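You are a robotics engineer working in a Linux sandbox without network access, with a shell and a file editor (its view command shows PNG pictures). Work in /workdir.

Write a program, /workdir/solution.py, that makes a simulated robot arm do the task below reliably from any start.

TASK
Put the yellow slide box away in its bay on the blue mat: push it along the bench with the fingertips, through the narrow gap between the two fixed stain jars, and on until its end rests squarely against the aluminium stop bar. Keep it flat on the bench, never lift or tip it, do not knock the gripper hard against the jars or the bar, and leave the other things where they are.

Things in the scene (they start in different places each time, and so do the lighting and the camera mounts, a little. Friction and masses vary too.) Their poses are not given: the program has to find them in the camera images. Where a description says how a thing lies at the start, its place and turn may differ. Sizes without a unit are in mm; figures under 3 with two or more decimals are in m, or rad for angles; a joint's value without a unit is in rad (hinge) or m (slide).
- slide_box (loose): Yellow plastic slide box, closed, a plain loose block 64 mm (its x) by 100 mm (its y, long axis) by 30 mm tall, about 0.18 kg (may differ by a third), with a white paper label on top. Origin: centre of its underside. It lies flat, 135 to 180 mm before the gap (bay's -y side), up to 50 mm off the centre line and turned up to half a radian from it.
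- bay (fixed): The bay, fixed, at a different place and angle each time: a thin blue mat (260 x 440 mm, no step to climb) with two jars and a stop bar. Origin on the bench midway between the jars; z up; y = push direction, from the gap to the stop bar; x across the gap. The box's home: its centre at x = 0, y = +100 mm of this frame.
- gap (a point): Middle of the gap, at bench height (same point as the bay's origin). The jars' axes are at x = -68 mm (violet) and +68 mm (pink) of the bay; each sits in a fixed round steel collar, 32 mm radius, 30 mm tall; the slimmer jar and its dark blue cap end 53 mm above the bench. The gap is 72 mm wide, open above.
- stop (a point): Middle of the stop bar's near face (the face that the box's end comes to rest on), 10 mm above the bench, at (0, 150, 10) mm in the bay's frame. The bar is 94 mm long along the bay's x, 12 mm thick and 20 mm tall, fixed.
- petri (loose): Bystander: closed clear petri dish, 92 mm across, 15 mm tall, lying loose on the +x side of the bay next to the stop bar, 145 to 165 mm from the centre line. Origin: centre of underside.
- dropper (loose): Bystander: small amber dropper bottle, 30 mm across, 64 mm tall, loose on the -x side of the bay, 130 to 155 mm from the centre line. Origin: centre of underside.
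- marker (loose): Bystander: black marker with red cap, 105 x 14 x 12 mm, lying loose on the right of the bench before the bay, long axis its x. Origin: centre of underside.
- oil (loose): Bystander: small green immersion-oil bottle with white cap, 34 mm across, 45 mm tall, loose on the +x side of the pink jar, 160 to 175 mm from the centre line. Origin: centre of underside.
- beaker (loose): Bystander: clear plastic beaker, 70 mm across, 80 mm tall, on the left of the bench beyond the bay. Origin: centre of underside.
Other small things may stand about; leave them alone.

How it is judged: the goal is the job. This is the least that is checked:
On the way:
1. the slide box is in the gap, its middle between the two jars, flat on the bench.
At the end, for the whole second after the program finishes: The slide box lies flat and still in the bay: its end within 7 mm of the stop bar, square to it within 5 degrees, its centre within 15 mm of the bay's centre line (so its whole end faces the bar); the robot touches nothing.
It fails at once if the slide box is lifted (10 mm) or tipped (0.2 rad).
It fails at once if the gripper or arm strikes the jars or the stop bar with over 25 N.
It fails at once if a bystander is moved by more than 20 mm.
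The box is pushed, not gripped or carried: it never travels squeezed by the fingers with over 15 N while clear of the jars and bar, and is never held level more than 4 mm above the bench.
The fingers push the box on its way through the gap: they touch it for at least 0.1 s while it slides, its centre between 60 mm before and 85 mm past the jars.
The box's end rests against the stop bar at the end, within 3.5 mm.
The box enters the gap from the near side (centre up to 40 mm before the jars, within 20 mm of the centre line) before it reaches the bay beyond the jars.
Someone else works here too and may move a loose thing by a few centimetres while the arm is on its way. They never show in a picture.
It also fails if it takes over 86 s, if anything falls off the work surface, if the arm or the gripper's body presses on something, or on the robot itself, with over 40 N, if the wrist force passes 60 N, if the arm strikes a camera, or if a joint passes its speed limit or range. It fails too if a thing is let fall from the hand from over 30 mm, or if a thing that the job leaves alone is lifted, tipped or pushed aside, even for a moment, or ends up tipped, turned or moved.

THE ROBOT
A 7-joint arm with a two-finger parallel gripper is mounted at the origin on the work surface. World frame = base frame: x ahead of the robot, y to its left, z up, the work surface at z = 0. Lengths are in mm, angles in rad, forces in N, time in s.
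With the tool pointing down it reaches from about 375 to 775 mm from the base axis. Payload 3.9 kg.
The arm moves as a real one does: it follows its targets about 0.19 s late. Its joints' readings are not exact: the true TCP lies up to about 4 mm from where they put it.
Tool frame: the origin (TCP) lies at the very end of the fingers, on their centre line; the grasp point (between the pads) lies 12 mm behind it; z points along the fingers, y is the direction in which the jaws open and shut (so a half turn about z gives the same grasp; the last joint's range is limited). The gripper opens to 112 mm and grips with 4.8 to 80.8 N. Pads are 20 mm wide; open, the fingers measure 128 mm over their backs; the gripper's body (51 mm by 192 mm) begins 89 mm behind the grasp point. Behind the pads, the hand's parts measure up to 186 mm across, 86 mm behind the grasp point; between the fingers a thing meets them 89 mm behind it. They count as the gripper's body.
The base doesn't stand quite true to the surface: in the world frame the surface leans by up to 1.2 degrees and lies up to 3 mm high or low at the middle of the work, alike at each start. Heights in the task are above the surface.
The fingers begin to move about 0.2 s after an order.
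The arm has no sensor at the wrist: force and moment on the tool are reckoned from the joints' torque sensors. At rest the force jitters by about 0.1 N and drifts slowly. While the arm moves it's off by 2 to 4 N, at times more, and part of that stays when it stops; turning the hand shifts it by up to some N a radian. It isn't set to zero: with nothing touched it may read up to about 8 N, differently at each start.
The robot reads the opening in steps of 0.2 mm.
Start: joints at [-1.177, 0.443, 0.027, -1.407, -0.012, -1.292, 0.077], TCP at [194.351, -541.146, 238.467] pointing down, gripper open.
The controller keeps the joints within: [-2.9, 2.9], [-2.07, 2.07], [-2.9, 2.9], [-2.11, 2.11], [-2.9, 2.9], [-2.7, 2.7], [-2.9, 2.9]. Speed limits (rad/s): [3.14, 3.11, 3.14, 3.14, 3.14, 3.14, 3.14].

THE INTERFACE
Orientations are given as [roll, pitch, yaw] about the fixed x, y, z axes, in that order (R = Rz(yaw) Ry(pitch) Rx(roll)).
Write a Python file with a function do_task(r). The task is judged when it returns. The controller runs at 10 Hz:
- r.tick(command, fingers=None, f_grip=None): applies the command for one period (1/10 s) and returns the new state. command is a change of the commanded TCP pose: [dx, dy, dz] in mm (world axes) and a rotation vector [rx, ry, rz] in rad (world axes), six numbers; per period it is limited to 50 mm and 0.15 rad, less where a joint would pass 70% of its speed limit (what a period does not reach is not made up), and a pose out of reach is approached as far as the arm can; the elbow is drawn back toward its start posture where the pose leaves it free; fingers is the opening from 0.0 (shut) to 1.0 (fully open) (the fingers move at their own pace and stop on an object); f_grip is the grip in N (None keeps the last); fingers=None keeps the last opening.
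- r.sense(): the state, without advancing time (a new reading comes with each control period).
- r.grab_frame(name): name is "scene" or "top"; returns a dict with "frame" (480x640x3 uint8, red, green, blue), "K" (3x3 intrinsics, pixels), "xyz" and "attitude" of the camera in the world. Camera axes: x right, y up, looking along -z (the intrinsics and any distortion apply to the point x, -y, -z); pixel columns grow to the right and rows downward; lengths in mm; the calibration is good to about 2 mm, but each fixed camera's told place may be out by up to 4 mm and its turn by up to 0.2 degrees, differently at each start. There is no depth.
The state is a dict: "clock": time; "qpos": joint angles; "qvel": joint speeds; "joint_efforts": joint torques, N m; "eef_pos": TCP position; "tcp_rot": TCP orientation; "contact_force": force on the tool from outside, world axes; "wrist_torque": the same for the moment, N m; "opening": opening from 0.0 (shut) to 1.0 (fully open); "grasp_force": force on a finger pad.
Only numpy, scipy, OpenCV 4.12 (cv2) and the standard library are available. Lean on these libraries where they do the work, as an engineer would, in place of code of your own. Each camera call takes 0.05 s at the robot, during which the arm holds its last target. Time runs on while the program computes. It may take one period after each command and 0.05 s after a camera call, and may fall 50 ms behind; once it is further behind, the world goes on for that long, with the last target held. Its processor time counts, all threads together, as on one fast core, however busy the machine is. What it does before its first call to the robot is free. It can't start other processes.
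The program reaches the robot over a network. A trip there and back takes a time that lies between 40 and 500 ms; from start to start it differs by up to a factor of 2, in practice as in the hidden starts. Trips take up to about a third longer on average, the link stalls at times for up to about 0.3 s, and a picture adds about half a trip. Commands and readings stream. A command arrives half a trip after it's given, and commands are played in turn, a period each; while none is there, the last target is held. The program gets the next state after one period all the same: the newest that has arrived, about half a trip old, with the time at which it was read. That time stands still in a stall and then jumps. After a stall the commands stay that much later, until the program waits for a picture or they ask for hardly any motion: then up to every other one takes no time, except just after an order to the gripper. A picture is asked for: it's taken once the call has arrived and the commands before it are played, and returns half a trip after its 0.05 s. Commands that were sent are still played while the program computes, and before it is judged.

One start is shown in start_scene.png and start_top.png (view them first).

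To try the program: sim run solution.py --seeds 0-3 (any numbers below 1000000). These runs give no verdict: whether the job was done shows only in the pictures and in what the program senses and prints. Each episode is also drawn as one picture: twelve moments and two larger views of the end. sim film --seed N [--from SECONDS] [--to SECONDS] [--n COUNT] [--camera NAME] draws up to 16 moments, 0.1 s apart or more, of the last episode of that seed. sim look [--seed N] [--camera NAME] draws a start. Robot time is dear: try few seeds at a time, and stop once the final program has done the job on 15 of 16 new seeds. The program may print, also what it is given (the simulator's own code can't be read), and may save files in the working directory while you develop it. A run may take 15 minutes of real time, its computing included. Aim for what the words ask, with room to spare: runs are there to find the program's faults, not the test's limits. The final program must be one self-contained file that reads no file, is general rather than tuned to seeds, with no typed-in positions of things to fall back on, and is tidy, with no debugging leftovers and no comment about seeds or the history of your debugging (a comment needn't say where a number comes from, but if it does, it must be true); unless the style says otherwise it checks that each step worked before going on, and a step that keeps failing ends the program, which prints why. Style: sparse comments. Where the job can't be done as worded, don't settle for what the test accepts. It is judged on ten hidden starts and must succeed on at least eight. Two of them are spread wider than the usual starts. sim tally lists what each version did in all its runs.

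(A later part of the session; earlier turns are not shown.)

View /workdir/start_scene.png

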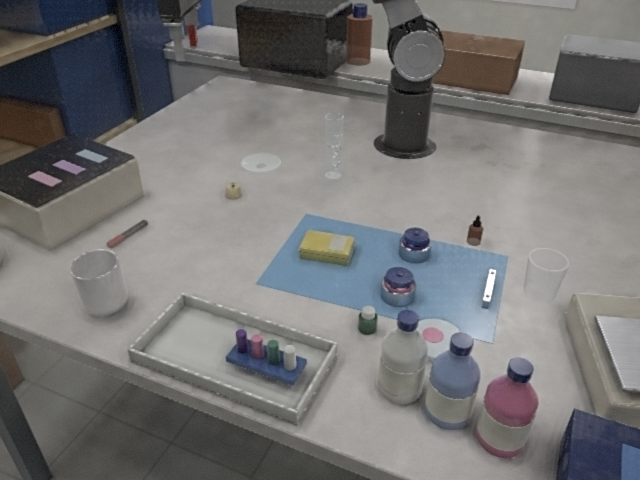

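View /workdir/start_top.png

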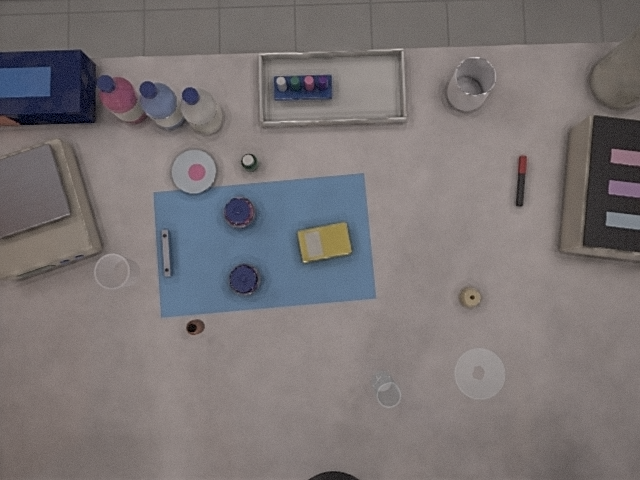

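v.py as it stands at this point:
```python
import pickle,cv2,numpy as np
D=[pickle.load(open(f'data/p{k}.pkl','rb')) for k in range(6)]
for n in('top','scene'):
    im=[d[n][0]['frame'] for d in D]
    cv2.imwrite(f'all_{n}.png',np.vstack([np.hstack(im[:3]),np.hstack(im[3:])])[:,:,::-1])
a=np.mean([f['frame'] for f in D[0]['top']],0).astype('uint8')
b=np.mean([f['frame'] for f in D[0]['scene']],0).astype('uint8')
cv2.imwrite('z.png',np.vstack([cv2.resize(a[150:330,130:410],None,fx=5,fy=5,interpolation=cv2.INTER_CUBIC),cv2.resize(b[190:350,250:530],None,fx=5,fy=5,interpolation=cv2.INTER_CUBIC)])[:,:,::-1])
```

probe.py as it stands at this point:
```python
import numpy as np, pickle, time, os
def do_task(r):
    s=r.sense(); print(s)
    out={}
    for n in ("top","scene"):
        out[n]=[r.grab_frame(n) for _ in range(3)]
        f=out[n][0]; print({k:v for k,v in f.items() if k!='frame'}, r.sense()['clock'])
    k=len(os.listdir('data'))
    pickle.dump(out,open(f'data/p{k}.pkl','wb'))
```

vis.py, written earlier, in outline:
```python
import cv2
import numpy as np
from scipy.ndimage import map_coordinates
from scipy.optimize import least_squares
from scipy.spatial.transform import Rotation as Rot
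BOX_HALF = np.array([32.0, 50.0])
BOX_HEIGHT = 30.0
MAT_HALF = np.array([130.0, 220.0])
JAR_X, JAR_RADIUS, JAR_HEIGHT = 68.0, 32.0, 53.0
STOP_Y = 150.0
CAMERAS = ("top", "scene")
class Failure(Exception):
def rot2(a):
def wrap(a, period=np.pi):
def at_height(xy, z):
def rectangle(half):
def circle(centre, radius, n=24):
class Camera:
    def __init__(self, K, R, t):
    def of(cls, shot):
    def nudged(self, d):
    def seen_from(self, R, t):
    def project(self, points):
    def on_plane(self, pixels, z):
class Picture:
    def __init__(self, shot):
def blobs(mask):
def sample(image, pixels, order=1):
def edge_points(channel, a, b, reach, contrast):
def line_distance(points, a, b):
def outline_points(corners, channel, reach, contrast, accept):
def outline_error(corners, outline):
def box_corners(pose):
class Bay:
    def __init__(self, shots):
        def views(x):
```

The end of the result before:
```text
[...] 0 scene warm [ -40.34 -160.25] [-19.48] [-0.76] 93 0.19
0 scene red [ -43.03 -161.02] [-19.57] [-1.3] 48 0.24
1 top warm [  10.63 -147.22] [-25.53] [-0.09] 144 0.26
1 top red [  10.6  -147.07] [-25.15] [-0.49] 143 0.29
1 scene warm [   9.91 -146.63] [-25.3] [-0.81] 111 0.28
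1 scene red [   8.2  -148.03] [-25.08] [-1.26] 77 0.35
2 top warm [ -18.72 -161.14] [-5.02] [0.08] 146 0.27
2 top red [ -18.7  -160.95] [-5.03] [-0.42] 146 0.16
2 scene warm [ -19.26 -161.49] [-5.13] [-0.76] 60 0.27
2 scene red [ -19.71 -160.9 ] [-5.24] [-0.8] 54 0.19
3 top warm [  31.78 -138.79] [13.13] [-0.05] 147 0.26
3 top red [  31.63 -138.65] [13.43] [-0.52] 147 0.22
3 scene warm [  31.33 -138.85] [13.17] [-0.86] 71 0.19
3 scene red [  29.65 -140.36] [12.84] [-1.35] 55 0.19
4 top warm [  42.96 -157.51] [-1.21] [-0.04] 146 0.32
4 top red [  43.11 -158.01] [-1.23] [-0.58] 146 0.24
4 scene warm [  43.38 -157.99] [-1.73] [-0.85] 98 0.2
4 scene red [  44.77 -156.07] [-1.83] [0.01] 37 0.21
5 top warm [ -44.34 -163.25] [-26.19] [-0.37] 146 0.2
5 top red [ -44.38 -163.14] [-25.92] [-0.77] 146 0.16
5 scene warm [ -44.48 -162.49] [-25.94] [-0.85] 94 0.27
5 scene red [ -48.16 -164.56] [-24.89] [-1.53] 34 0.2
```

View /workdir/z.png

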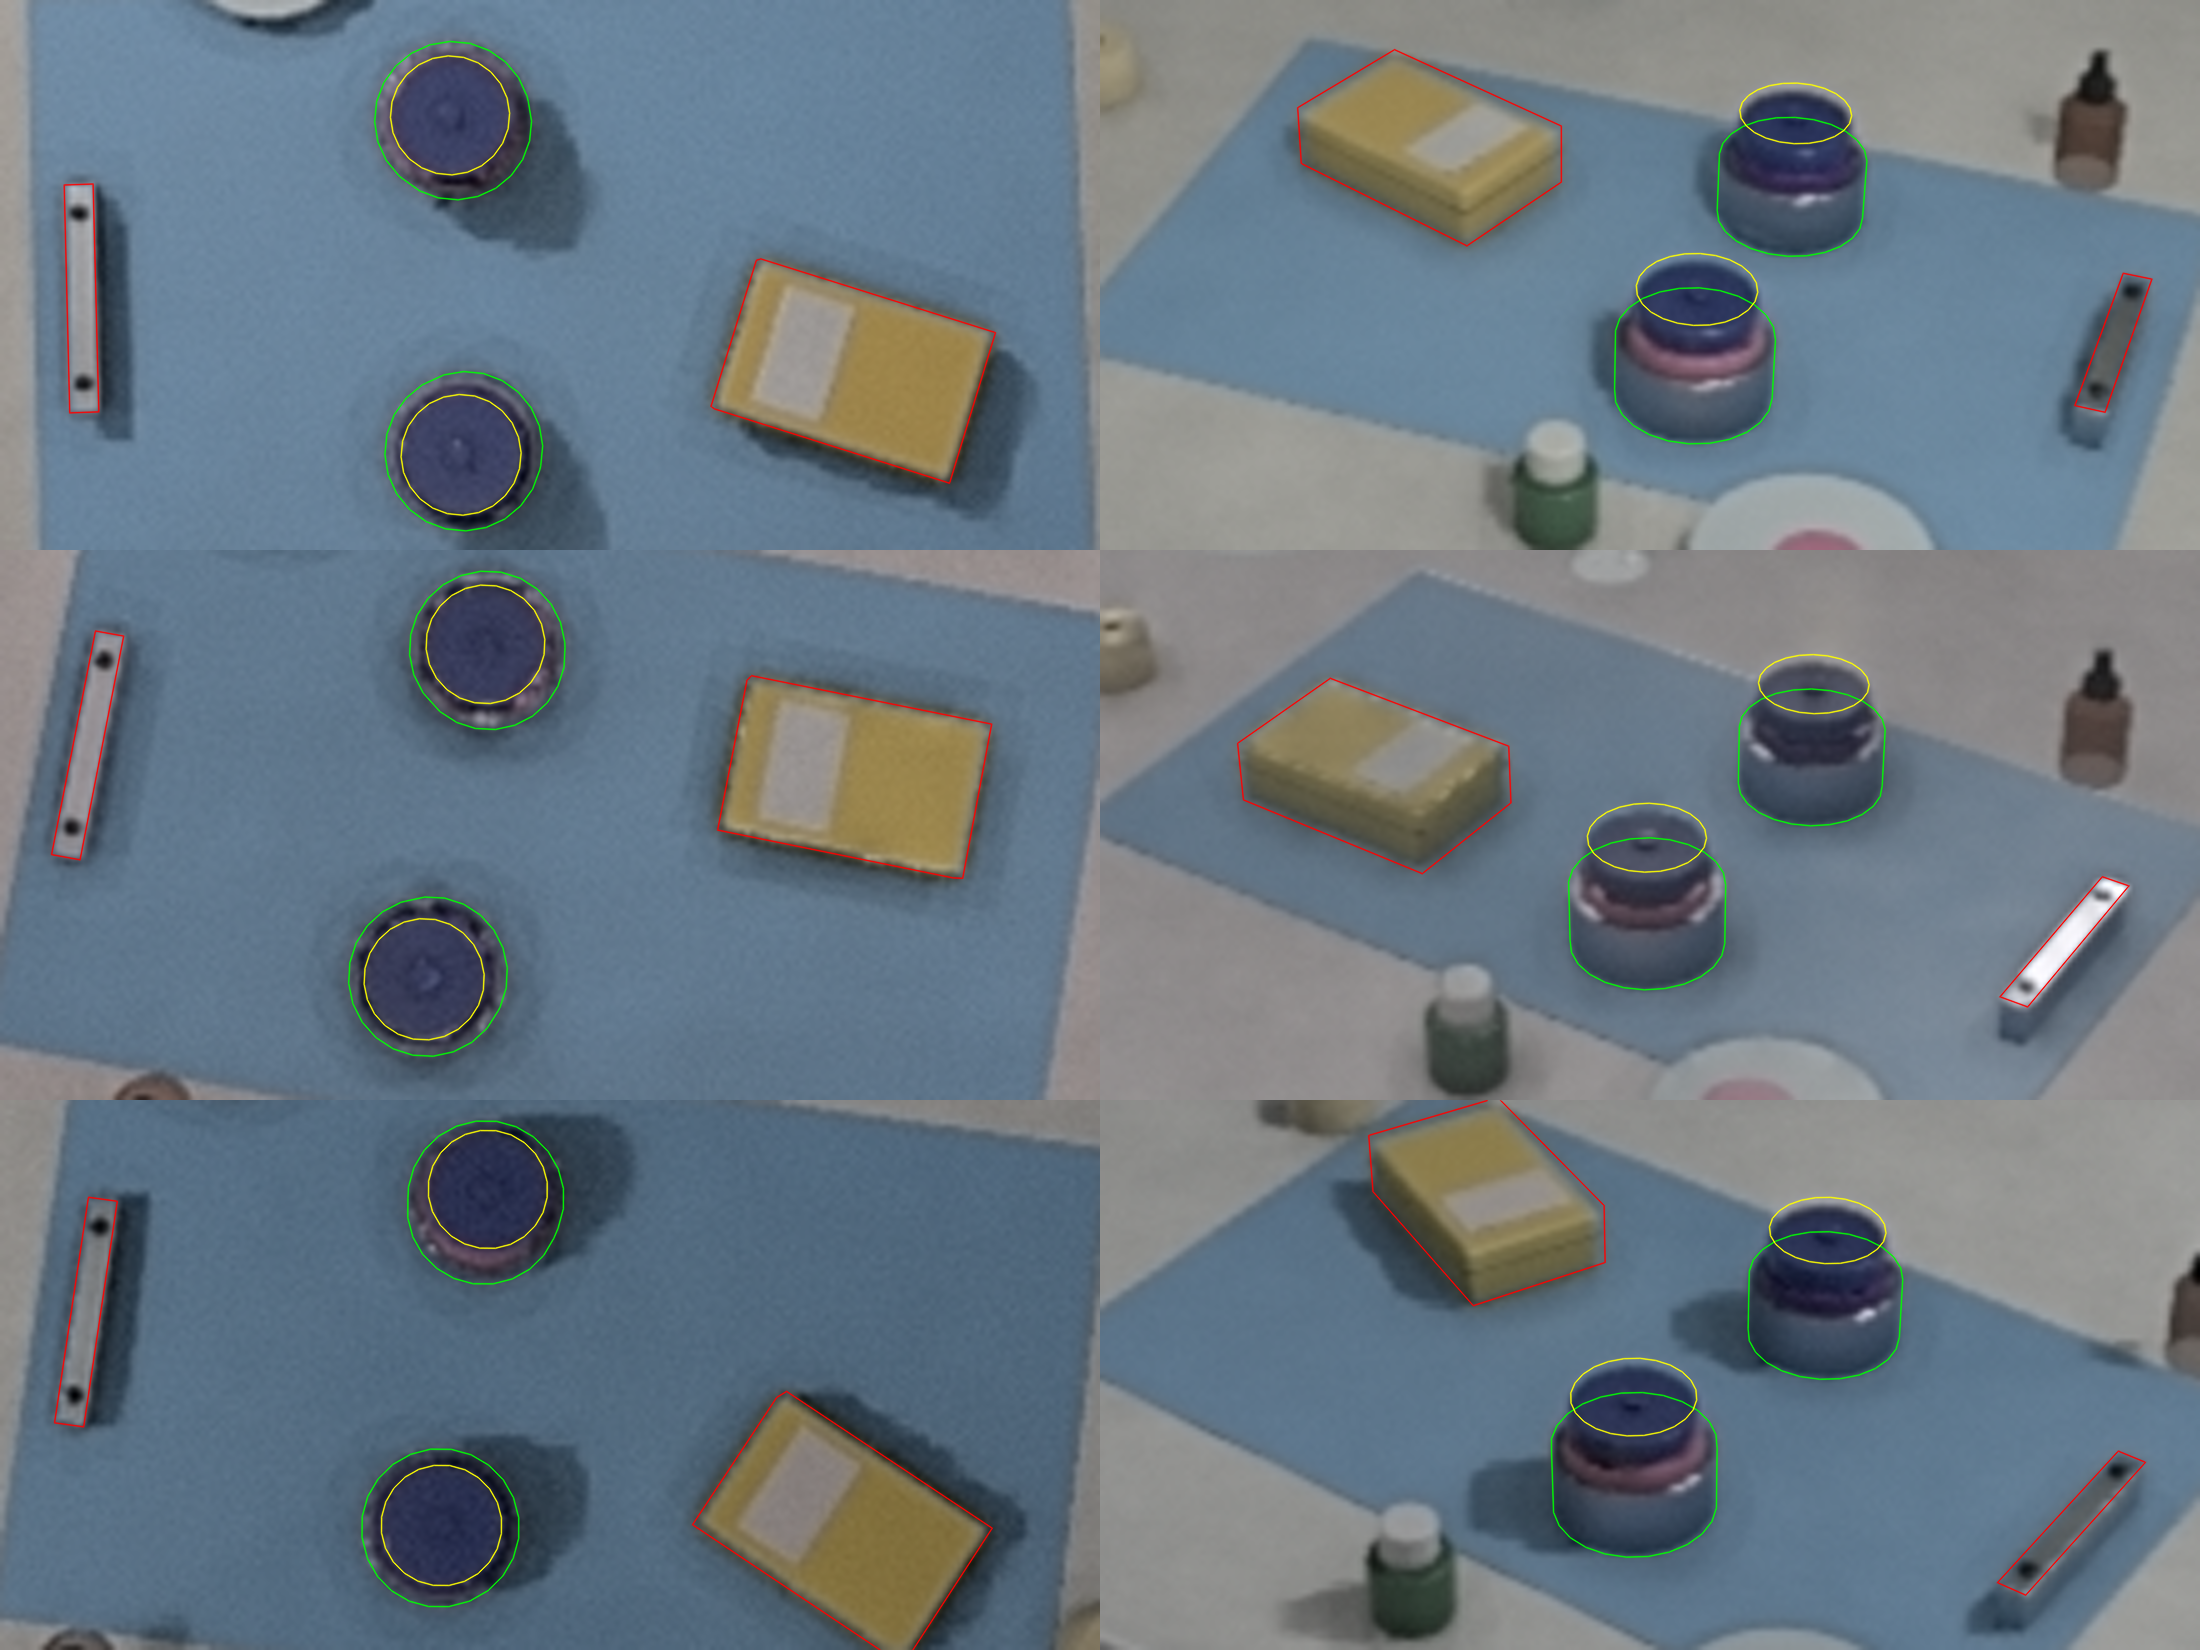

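```bash
cd /workdir; cat vis.py > probe2.py; cat >> probe2.py <<'E'

import pickle
def do_task(r):
    np.set_printoptions(precision=2,suppress=True,linewidth=200)
    shots=[r.grab_frame(n) for n in CAMERAS]; bay=Bay(shots); out=[shots]; log=[]
    s=r.sense(); st={'p':s['eef_pos'].copy(),'R':Rot.from_euler('xyz',s['tcp_rot'])}
    def go(p,yaw,v,f=None,w=.9):
        P=bay.t+bay.R@p; R=Rot.from_matrix(bay.R)*Rot.from_euler('xyz',[np.pi,0,yaw])
        d=P-st['p']; rv=(R*st['R'].inv()).as_rotvec()
        n=int(np.ceil(max(np.linalg.norm(d)/v,np.linalg.norm(rv)/w,.01)*15))
        u=np.linspace(0,1,n+1); u=np.diff(u*u*(3-2*u))
        for a in u: s=r.tick(np.r_[d*a,rv*a],f); st['p']=st['p']+d*a; log.append((st['p'],s))
        st['R']=R
    def wait(n):
        for i in range(n): s=r.tick(np.zeros(6)); log.append((st['p'],s))
        print(s['clock'],'err',s['eef_pos']-st['p'],(Rot.from_euler('xyz',s['tcp_rot'])*st['R'].inv()).as_rotvec()*57.3,'F',s['contact_force'],s['opening']*112,s['qpos'])
    def snap(): out.append([r.grab_frame(n) for n in CAMERAS])
    go([0,-150,200],-np.pi/2,300,30/112); wait(10); snap()
    go([0,-150,60],-np.pi/2,200); wait(10); snap()
    go([60,-150,60],0,200,.65); wait(10); snap()
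    go([0,-150,100],-np.pi/2,200,30/112)
    go([0,70,100],-np.pi/2,200); go([0,70,14],-np.pi/2,100); wait(10); snap()
    f0=r.sense()['contact_force'][2]
    for z in np.arange(9,-12,-1.):
        go([0,70,z],-np.pi/2,100); print(z,end=' '); wait(7)
        if r.sense()['contact_force'][2]-f0>10: break
    go([0,70,100],-np.pi/2,100); wait(5)
    pickle.dump((out,log),open('data/g.pkl','wb'))
E
sim run probe2.py --seeds 0; ls pics
cat > v.py <<'E'
import pickle,cv2,numpy as np
out,log=pickle.load(open('data/g.pkl','rb'))
cv2.imwrite('z.png',np.vstack([np.hstack([cv2.resize(o[i]['frame'][(130,20)[i]:(130,20)[i]+280,200:480],None,fx=2,fy=2,interpolation=cv2.INTER_CUBIC) for o in out[1:]]) for i in(0,1)])[:,:,::-1])
np.set_printoptions(precision=1,suppress=True,linewidth=200)
for p,s in log[:62]: print(round(s['clock'],2),p,s['eef_pos'],s['contact_force'],round(s['opening'],2))
E
python3 v.py
```

View /workdir/z.png

```text
seed 0: ran (33.99 s, 0.18 s of it while the program computed)
  peaks (forces smoothed over 0.04 s; joint_speed as a share of its limit): {'wrist_N': 18.19, 'joint_speed': 0.33}
  printed:
    4.525 err [ 0.09 -0.68  0.66] [-0.12  0.02 -0.02] F [ 4.31  0.09 -3.5 ] 30.072149866190895 [-0.08  0.28  0.08 -1.74 -0.03 -1.1   1.92]
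    7.1333 err [-1.22 -0.32  0.12] [-0.07  0.14 -0.  ] F [ 3.69  0.97 -2.58] 30.072149866190895 [-0.02  0.48 -0.   -1.89 -0.   -0.76  1.89]
    11.4 err [ 0.09 -0.33  0.62] [-0.03 -0.07  0.01] F [-5.26  0.64 -3.26] 72.69409455842995 [-0.18  0.54  0.18 -1.76 -0.13 -0.83  0.4 ]
    18.6667 err [-0.24 -0.45 -0.03] [-0.09  0.09 -0.  ] F [ 5.52 -0.22 -2.34] 30.072149866190895 [ 0.37  0.71 -0.04 -1.62  0.03 -0.8   2.23]
    9.0 20.025 err [ 0.6  -0.12  2.  ] [-0.02 -0.09 -0.  ] F [ 6.2   0.78 -1.5 ] 30.072149866190895 [ 0.37  0.71 -0.03 -1.63  0.02 -0.79  2.24]
    8.0 20.825 err [-0.04 -0.35  0.42] [-0.08  0.05  0.  ] F [ 6.63  0.34 -2.  ] 30.072149866190895 [ 0.36  0.71 -0.03 -1.63  0.01 -0.79  2.24]
    7.0 21.6333 err [ 0.05 -0.34  0.67] [-0.07  0.03 -0.  ] F [ 6.18  0.79 -2.27] 30.072149866190895 [ 0.36  0.71 -0.02 -1.63  0.01 -0.79  2.25]
    6.0 22.4333 err [ 0.1  -0.31  0.68] [-0.07  0.02 -0.  ] F [ 6.05  1.65 -2.26] 30.072149866190895 [ 0.36  0.71 -0.02 -1.63  0.   -0.78  2.25]
    5.0 23.2333 err [ 0.04 -0.34  0.62] [-0.07  0.03 -0.  ] F [ 5.49  1.66 -1.56] 30.072149866190895 [ 0.35  0.72 -0.02 -1.63 -0.   -0.78  2.25]
    4.0 24.025 err [ 0.01 -0.38  0.52] [-0.07  0.04 -0.  ] F [ 5.27  0.74 -2.96] 30.072149866190895 [ 0.35  0.72 -0.01 -1.63 -0.   -0.78  2.26]
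    3.0 24.8333 err [ 0.15 -0.27  1.  ] [-0.06 -0.   -0.  ] F [ 4.95  0.98 -2.66] 30.072149866190895 [ 0.35  0.72 -0.01 -1.64 -0.   -0.78  2.26]
    2.0 25.6333 err [-0.25 -0.44  0.34] [-0.08  0.07 -0.  ] F [ 5.26  0.46 -3.16] 30.072149866190895 [ 0.35  0.72 -0.01 -1.64 -0.   -0.78  2.26]
    1.0 26.4333 err [ 0.17 -0.29  0.56] [-0.07  0.03 -0.  ] F [ 4.69 -0.47 -2.63] 30.072149866190895 [ 0.35  0.72 -0.01 -1.64 -0.01 -0.77  2.26]
    0.0 27.2333 err [-0.08 -0.38  0.46] [-0.08  0.05 -0.  ] F [ 4.57 -0.89 -3.34] 30.072149866190895 [ 0.35  0.72 -0.01 -1.64 -0.01 -0.77  2.26]
    -1.0 28.0333 err [-0.27 -0.44  0.38] [-0.08  0.07 -0.01] F [ 3.26 -0.91 -2.95] 30.072149866190895 [ 0.35  0.72 -0.01 -1.64 -0.01 -0.77  2.26]
    -2.0 28.8167 err [ 0.09 -0.46  0.62] [-0.09  0.03  0.01] F [ 4.31 -0.76 -1.85] 30.072149866190895 [ 0.35  0.72 -0.01 -1.64 -0.01 -0.77  2.26]
    -3.0 29.6333 err [ 0.11 -0.41  1.58] [-0.08  0.01 -0.01] F [ 2.15 -1.02  3.78] 30.072149866190895 [ 0.35  0.72 -0.01 -1.64 -0.01 -0.77  2.26]
    -4.0 30.425 err [ 0.11 -0.43  2.51] [-0.09  0.01 -0.01] F [-0.01 -0.71 14.15] 29.835361284567348 [ 0.35  0.72 -0.01 -1.64 -0.01 -0.77  2.26]
    32.5333 err [-0.08  0.01  0.24] [-0.07  0.04  0.03] F [ 4.32  0.19 -3.77] 30.072149866190895 [ 0.35  0.58 -0.01 -1.57 -0.01 -0.98  2.26]
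seed 0 drawn, picture: /workdir/pics/film_7_0.png
1 run
film_7_0.png
0.72 [ 195.3 -539.1  237.7] [ 194.3 -540.8  237.8] [ 1.8  1.4 -2.4] 1.0
0.82 [ 198.3 -534.1  237.3] [ 194.3 -540.8  237.8] [ 1.8  1.4 -2.4] 1.0
0.93 [ 203.1 -526.1  236.7] [ 194.3 -540.8  237.8] [ 1.9  1.4 -2.4] 1.0
1.02 [ 209.5 -515.3  235.9] [ 194.7 -539.3  237. ] [ 2.6  1.8 -2.3] 0.96
1.12 [ 217.5 -502.   234.9] [ 197.3 -535.4  236. ] [ 2.   1.3 -3.2] 0.86
1.22 [ 226.8 -486.4  233.7] [ 200.7 -529.7  236.1] [ 2.6  1.3 -3.2] 0.76
1.31 [ 237.3 -468.7  232.4] [ 205.9 -521.3  236.2] [ 0.2  1.3 -1.8] 0.66
1.43 [ 249.  -449.2  230.9] [ 214.4 -507.5  235.6] [ 1.5  2.7 -3.4] 0.53
1.52 [ 261.6 -428.1  229.3] [ 223.2 -493.1  234.7] [ 1.4  1.1 -1.9] 0.42
1.62 [ 274.9 -405.7  227.7] [ 232.3 -478.1  233.6] [ 2.6  1.  -3.1] 0.32
1.73 [ 288.9 -382.2  225.9] [ 244.4 -458.2  232.2] [ 1.4  1.8 -4.1] 0.27
1.82 [ 303.5 -357.9  224. ] [ 256.5 -438.1  230.8] [ 3.1  0.9 -2.6] 0.27
1.93 [ 318.3 -332.9  222.2] [ 269.6 -416.5  229.2] [ 3.5  1.6 -4.2] 0.27
2.02 [ 333.4 -307.6  220.3] [ 281.7 -395.8  227.7] [ 1.   2.2 -3.6] 0.27
2.12 [ 348.6 -282.2  218.3] [ 294.8 -372.8  226.1] [ 1.5  1.3 -4.2] 0.27
2.21 [ 363.7 -256.9  216.4] [ 307.3 -351.   224.4] [ 0.1  2.4 -3. ] 0.27
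2.33 [ 378.6 -231.9  214.5] [ 325.2 -321.5  222.2] [ 3.1  0.2 -3.6] 0.27
2.42 [ 393.1 -207.6  212.7] [ 340.8 -295.8  220.2] [ 2.8  0.7 -2.7] 0.27
2.52 [ 407.1 -184.1  210.9] [ 356.  -270.4  218.3] [ 3.6  0.6 -2.1] 0.27
2.62 [ 420.5 -161.7  209.3] [ 370.9 -245.5  216.4] [ 3.3  0.6 -3.8] 0.27
2.73 [ 433.1 -140.6  207.7] [ 386.7 -219.1  214.4] [ 3.7 -0.3 -4.1] 0.27
2.81 [ 444.7 -121.1  206.2] [ 397.3 -201.4  213.6] [ 3.3 -0.3 -4.1] 0.27
2.92 [ 455.3 -103.5  204.9] [ 412.9 -174.6  213.4] [ 5.1  0.7 -3.4] 0.27
3.02 [464.6 -87.8 203.7] [ 422.7 -154.2  211.7] [ 3.8  0.2 -4.5] 0.27
3.11 [472.6 -74.5 202.7] [ 432.9 -135.6  210. ] [ 5.1  0.5 -4. ] 0.27
3.23 [479.  -63.7 201.9] [ 445.9 -114.   208.4] [ 4.3 -0.4 -1. ] 0.27
3.33 [483.8 -55.7 201.3] [455.6 -97.6 207.1] [ 4.1  0.1 -3.3] 0.27
3.42 [486.7 -50.7 200.9] [464.3 -83.2 206.1] [ 3.8 -0.5 -3.8] 0.27
3.52 [487.8 -49.  200.8] [471.  -72.2 205.2] [ 3.6  1.2 -3.1] 0.27
3.63 [487.8 -49.  200.8] [477.9 -60.9 204.4] [ 4.6 -1.4 -4.6] 0.27
3.73 [487.8 -49.  200.8] [482.8 -54.6 203.8] [ 4.6 -0.3 -4.3] 0.27
3.83 [487.8 -49.  200.8] [486.5 -49.6 202.8] [ 5.1 -0.4 -3.5] 0.27
3.93 [487.8 -49.  200.8] [488.  -48.4 201.9] [ 3.9 -0.4 -3.2] 0.27
4.02 [487.8 -49.  200.8] [487.9 -49.2 201.6] [ 3.6  0.3 -2.8] 0.27
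4.12 [487.8 -49.  200.8] [487.9 -50.  201.6] [ 4.2  0.1 -2.8] 0.27
4.22 [487.8 -49.  200.8] [488.  -50.6 201.6] [ 4.7  0.7 -2.9] 0.27
4.33 [487.8 -49.  200.8] [487.9 -50.2 201.5] [ 4.3  0.5 -3.6] 0.27
4.42 [487.8 -49.  200.8] [487.9 -49.9 201.4] [ 4.1  0.4 -4. ] 0.27
4.53 [487.8 -49.  200.8] [487.8 -49.7 201.4] [ 4.3  0.1 -3.5] 0.27
5.12 [487.8 -49.  197.5] [487.8 -49.3 201.4] [ 3.8 -0.  -3.8] 0.27
5.22 [487.9 -49.1 188.6] [487.8 -49.4 201.4] [ 3.9 -0.  -3.6] 0.27
5.34 [488.1 -49.1 175.2] [487.6 -49.4 201. ] [ 3.8  0.3 -3.8] 0.27
5.43 [488.4 -49.2 158.7] [488.7 -49.5 199.4] [ 4.4 -1.2 -2.5] 0.27
5.54 [488.6 -49.3 140.3] [489.9 -49.5 191.5] [ 4.9 -1.  -3.3] 0.27
5.64 [488.9 -49.4 121.2] [489.4 -49.5 178.8] [ 3.9  0.  -3.3] 0.27
5.73 [489.2 -49.5 102.8] [489.4 -49.6 164.9] [ 5.7 -1.1 -1.3] 0.27
5.84 [489.4 -49.5  86.3] [489.6 -49.6 146.9] [ 5.6  0.6 -2.9] 0.27
5.93 [489.6 -49.6  73. ] [490.  -49.7 130.7] [ 5.1 -0.8 -3.4] 0.27
6.04 [489.8 -49.6  64. ] [490.1 -49.8 111.3] [ 4.   0.2 -3.1] 0.27
6.14 [489.8 -49.6  60.8] [490.2 -49.8  94.6] [ 5.2 -0.1 -3.2] 0.27
6.22 [489.8 -49.6  60.8] [490.1 -49.8  83.6] [ 6.2 -1.7 -3.6] 0.27
6.34 [489.8 -49.6  60.8] [489.8 -49.9  70.1] [ 5.6  1.1 -3.8] 0.27
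6.44 [489.8 -49.6  60.8] [489.7 -49.9  64.5] [ 5.   0.1 -3. ] 0.27
6.52 [489.8 -49.6  60.8] [489.8 -50.   62.9] [ 4.7 -0.1 -2.4] 0.27
6.63 [489.8 -49.6  60.8] [490.1 -50.   62.2] [ 4.5  0.2 -2.2] 0.27
6.74 [489.8 -49.6  60.8] [490.  -50.   61.9] [ 4.4  0.6 -2.4] 0.27
6.83 [489.8 -49.6  60.8] [489.7 -50.   61.6] [ 4.   0.6 -2.8] 0.27
6.95 [489.8 -49.6  60.8] [489.3 -50.   61.3] [ 3.9  0.8 -2.3] 0.27
7.04 [489.8 -49.6  60.8] [488.9 -50.   61.1] [ 3.9  0.6 -2.8] 0.27
7.13 [489.8 -49.6  60.8] [488.6 -50.   60.9] [ 3.7  1.  -2.6] 0.27
7.8 [490.  -49.7  60.8] [489.8 -50.   61.3] [ 5.9  1.1 -3.8] 0.27
7.91 [490.7 -50.   60.8] [489.9 -50.   61.4] [ 6.   1.  -3.7] 0.27
```

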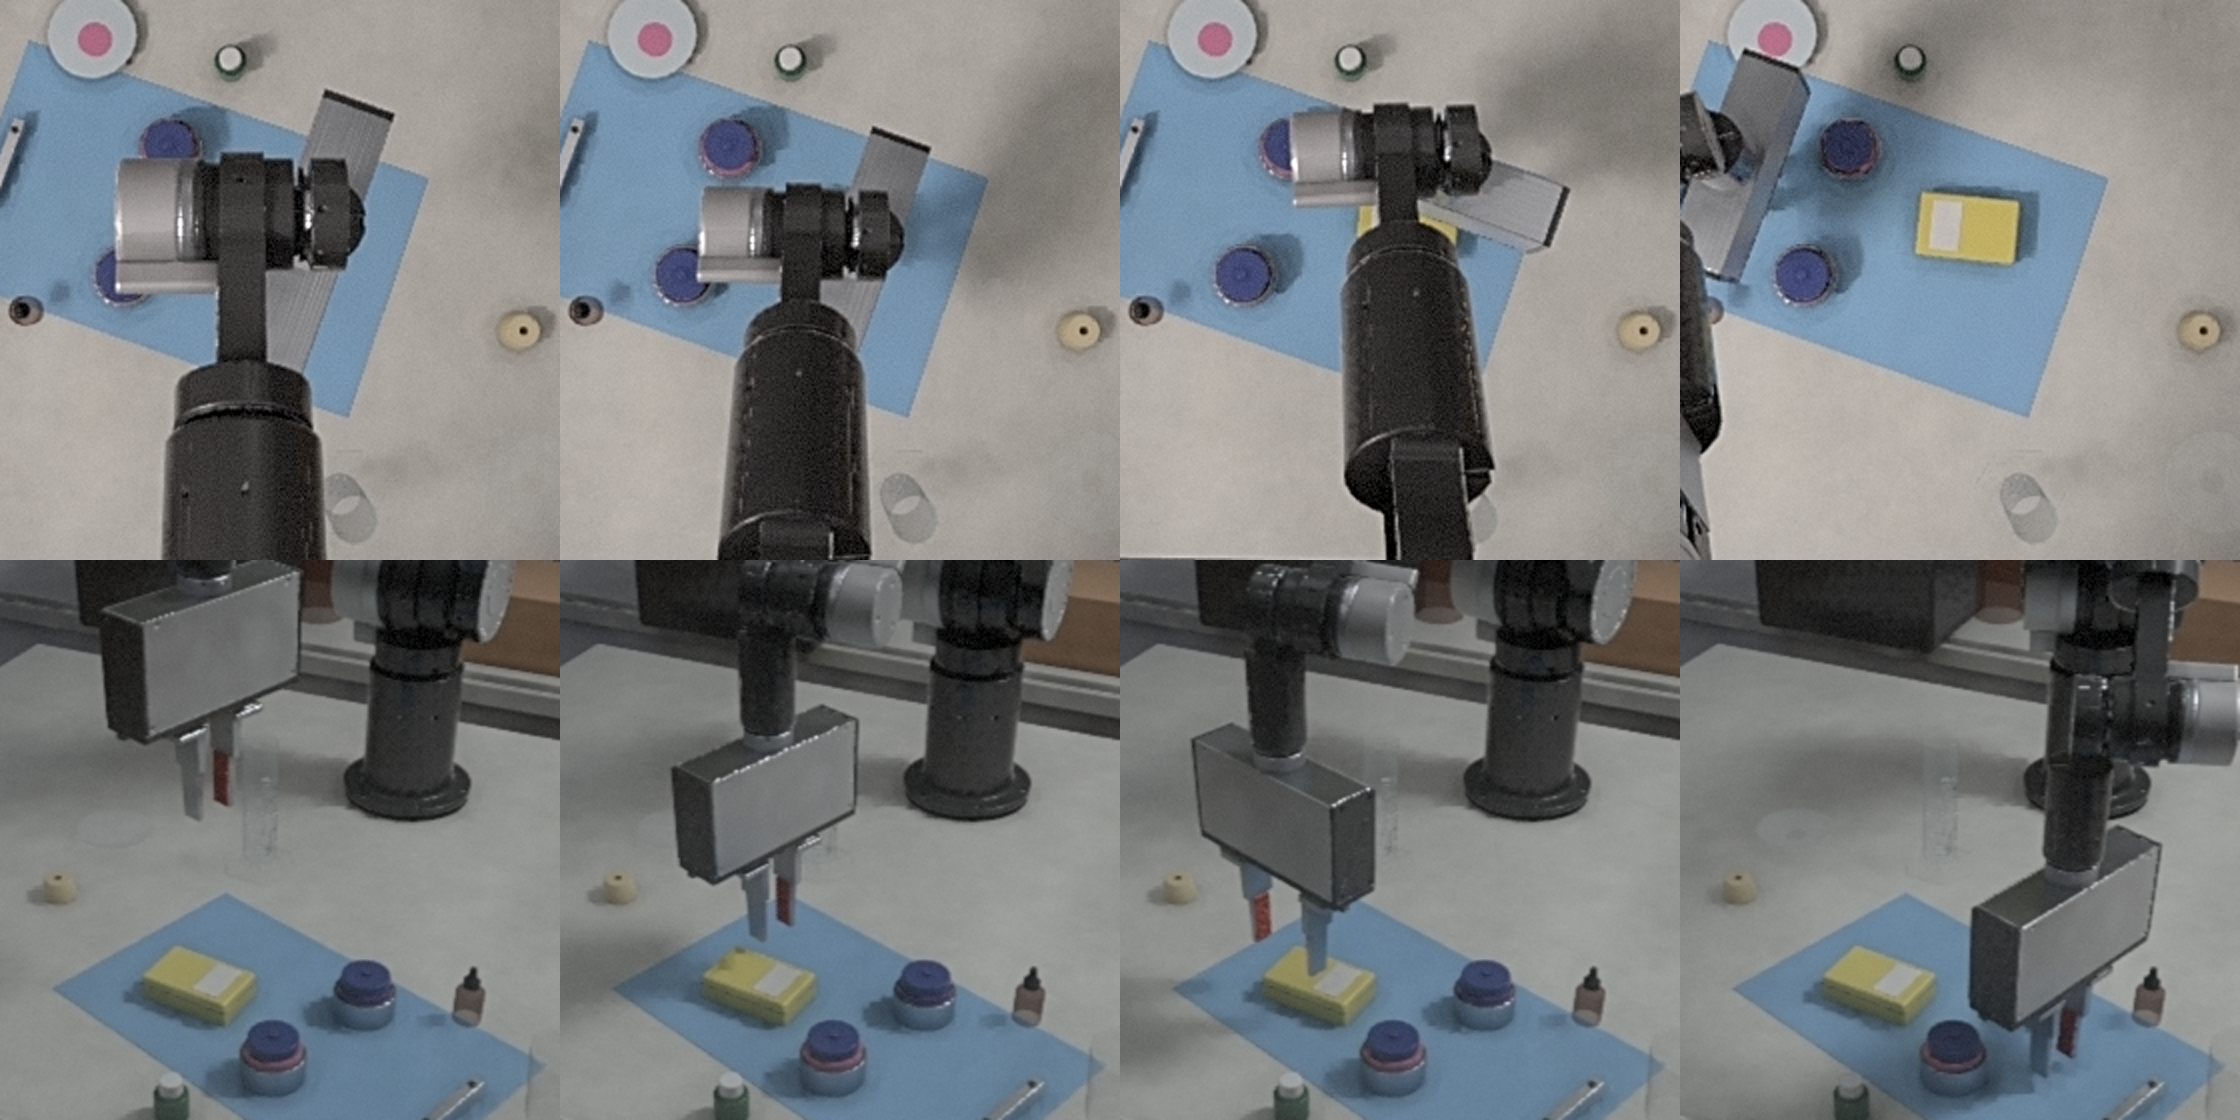

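```bash
cd /workdir; cat > probe.py <<'E'
import numpy as np, pickle
def do_task(r):
    out={n:[r.grab_frame(n)] for n in ("top","scene")}
    pickle.dump(out,open('data/q%d.pkl'%int(out['top'][0]['xyz'][0]*1000),'wb'))
E
sim run probe.py --seeds 6-19 | grep -c ran
cat > t3.py <<'E'
from vis import *
import pickle,glob
np.set_printoptions(precision=1,suppress=True,linewidth=200)
out,log=pickle.load(open('data/g.pkl','rb'))
q=np.array([s['qpos'] for p,s in log]);P=np.array([s['eef_pos'] for p,s in log]);k=np.abs(q[:,2])<.05;q=q[k];P=P[k]
def fk(x,q2,q4): return x[0]+x[1]*np.sin(q2)+x[2]*np.sin(q2-q4), x[3]+x[1]*np.cos(q2)+x[2]*np.cos(q2-q4)
s=least_squares(lambda x:np.concatenate(np.array(fk(x,q[:,1],q[:,3]))-[np.hypot(P[:,0],P[:,1]),P[:,2]]),[0,400,400,0]);print(s.x,np.std(s.fun))
for q2 in np.arange(0,.7,.1): print(np.array(fk(s.x,q2,-2.11)))
ims=[]
for f in sorted(glob.glob('data/[pq]*.pkl')):
  d=pickle.load(open(f,'rb'))
  bay=Bay([d[n][0] for n in CAMERAS]); p=Picture(d['top'][0]); cam=bay.cameras['top']
  b=[b for b in blobs(p.yellow) if np.abs(cam.on_plane(b,30).mean(0)).max()<250][0]
  c,(w,h),a=cv2.minAreaRect(cam.on_plane(b,30).astype('f4')); pose=np.r_[c,np.degrees(wrap(np.radians(a)+(np.pi/2 if w>h else 0)))]
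  W=bay.t+bay.R@np.r_[c,0]
  print(f,bay.t,np.degrees(bay.x[3:6]),pose,W,round(np.hypot(*W[:2])), 'z@500,0: %.1f'%(bay.t[2]-(bay.R[:2,2]@([500,0]-bay.t[:2]))))
  X,Y=np.meshgrid(np.arange(700,150,-1.5),np.arange(150,-400,-1.5),indexing='ij')
  px=Camera.of(d['top'][0]).project(np.c_[X.ravel(),Y.ravel(),0*X.ravel()]).reshape(*X.shape,2).astype('f4')
  v=cv2.remap(np.clip(p.rgb*1.3,0,255).astype('uint8'),px,None,cv2.INTER_LINEAR)
  cv2.circle(v,(100,int(700/1.5)),250,(255,0,0),1)
  ims.append(v)
cv2.imwrite('z.png',np.vstack([np.hstack(ims[i:i+5]) for i in range(0,20,5)])[:,:,::-1])
E
python3 t3.py
```

View /workdir/z.png

```text
14
[ 11.5 460.3 382.3 -72.6] 1.2585518588422475
[339.5 191.3]
[364.2 157.3]
[385.4 120.9]
[402.9  82.6]
[416.4  42.8]
[425.9   1.8]
[431.3 -40. ]
data/p0.pkl [457.9  50.6  -2.5] [-0.5 -1.   3.3] [ -41.5 -160.4  -19.3] [ 425.8 -111.9   -1.9] 440 z@500,0: -1.4
data/p1.pkl [520.8  48.2  -1.5] [  0.2  -1.  -16.4] [   9.7 -147.7  -25.5] [488.6 -96.3  -1.8] 498 z@500,0: -1.8
data/p2.pkl [423.5  74.4  -6. ] [-0.5 -0.9 18. ] [ -18.5 -160.9   -5.3] [455.6 -84.3  -5. ] 463 z@500,0: -4.5
data/p3.pkl [540.5  91.5   0.8] [  0.   -0.9 -19.5] [  31.5 -139.4   13.5] [523.7 -50.4   1.2] 526 z@500,0: 0.7
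data/p4.pkl [447.8  38.4  -2.5] [-0.1 -1.1 -9.2] [  42.3 -156.8   -1. ] [ 464.5 -123.1   -1.3] 481 z@500,0: -1.3
data/p5.pkl [540.3 -19.7  -0.8] [-0.3 -0.9 -8.6] [ -44.9 -162.5  -25.9] [ 471.6 -173.7   -0.6] 503 z@500,0: -1.5
data/q403075.pkl [485.3 149.9  -3.3] [ -0.2  -0.9 -10.9] [ -21.  -141.4   18.4] [437.8  15.   -3.1] 438 z@500,0: -2.0
data/q410727.pkl [486.9  18.9  -2.3] [  0.1  -1.1 -18.3] [   5.8 -171.7   -8.3] [ 438.5 -145.9   -2.6] 462 z@500,0: -2.0
data/q412361.pkl [437.6 -93.8  -1.1] [ -0.2  -0.9 -18.8] [ -35.2 -136.9  -21.9] [ 360.1 -212.1   -1.3] 418 z@500,0: -1.0
data/q413507.pkl [472.2 112.   -3.4] [-0.3 -0.9 11.1] [  21.  -139.7   24.3] [519.7 -21.   -2.3] 520 z@500,0: -2.6
data/q416825.pkl [435.7 131.1  -5.8] [-0.2 -1.  -6.2] [  12.3 -178.1   19.9] [428.7 -47.3  -5.1] 431 z@500,0: -4.2
data/q424498.pkl [453.3  19.   -6.2] [ -0.1  -1.1 -16.8] [  46.5 -154.1    5. ] [ 453.3 -142.    -4.9] 475 z@500,0: -5.2
data/q425222.pkl [446.9 -21.   -5.1] [ -0.2  -1.3 -12.9] [ -15.5 -167.6  -21.6] [ 394.3 -180.9   -4.8] 434 z@500,0: -4.1
data/q435970.pkl [475.6  85.9  -2.2] [-0.4 -0.8 14.5] [  12.4 -153.9   13.2] [526.2 -60.   -0.9] 530 z@500,0: -1.5
data/q436556.pkl [427.2  35.8  -3.5] [-0.7 -0.9 11.5] [  37.6 -161.6   -7.4] [ 496.2 -115.    -1. ] 509 z@500,0: -1.9
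data/q437056.pkl [517.7 148.8  -2.5] [ -0.1  -1.  -17.5] [ -19.3 -147.2    2.4] [455.2  14.2  -2.7] 455 z@500,0: -1.8
data/q438699.pkl [560.9  56.4   0.6] [-0.2 -1.1 -9.6] [ -42.3 -138.   -28.9] [496.2 -72.7   0.4] 501 z@500,0: -0.0
data/q440957.pkl [479.9  63.5  -3. ] [-0.2 -1.1 -9.6] [ -34.1 -174.    -7.3] [ 417.2 -102.3   -3.2] 430 z@500,0: -2.3
data/q442592.pkl [526.8  12.6  -0.7] [-0.3 -1.1 -4.9] [  48.3 -150.5   -9.8] [ 562.1 -141.5    1. ] 580 z@500,0: -1.1
data/q443794.pkl [494.5  26.3  -3.2] [-0.3 -1.  -5.2] [ -27.  -162.4    6.3] [ 452.7 -132.9   -2.8] 472 z@500,0: -2.9
```

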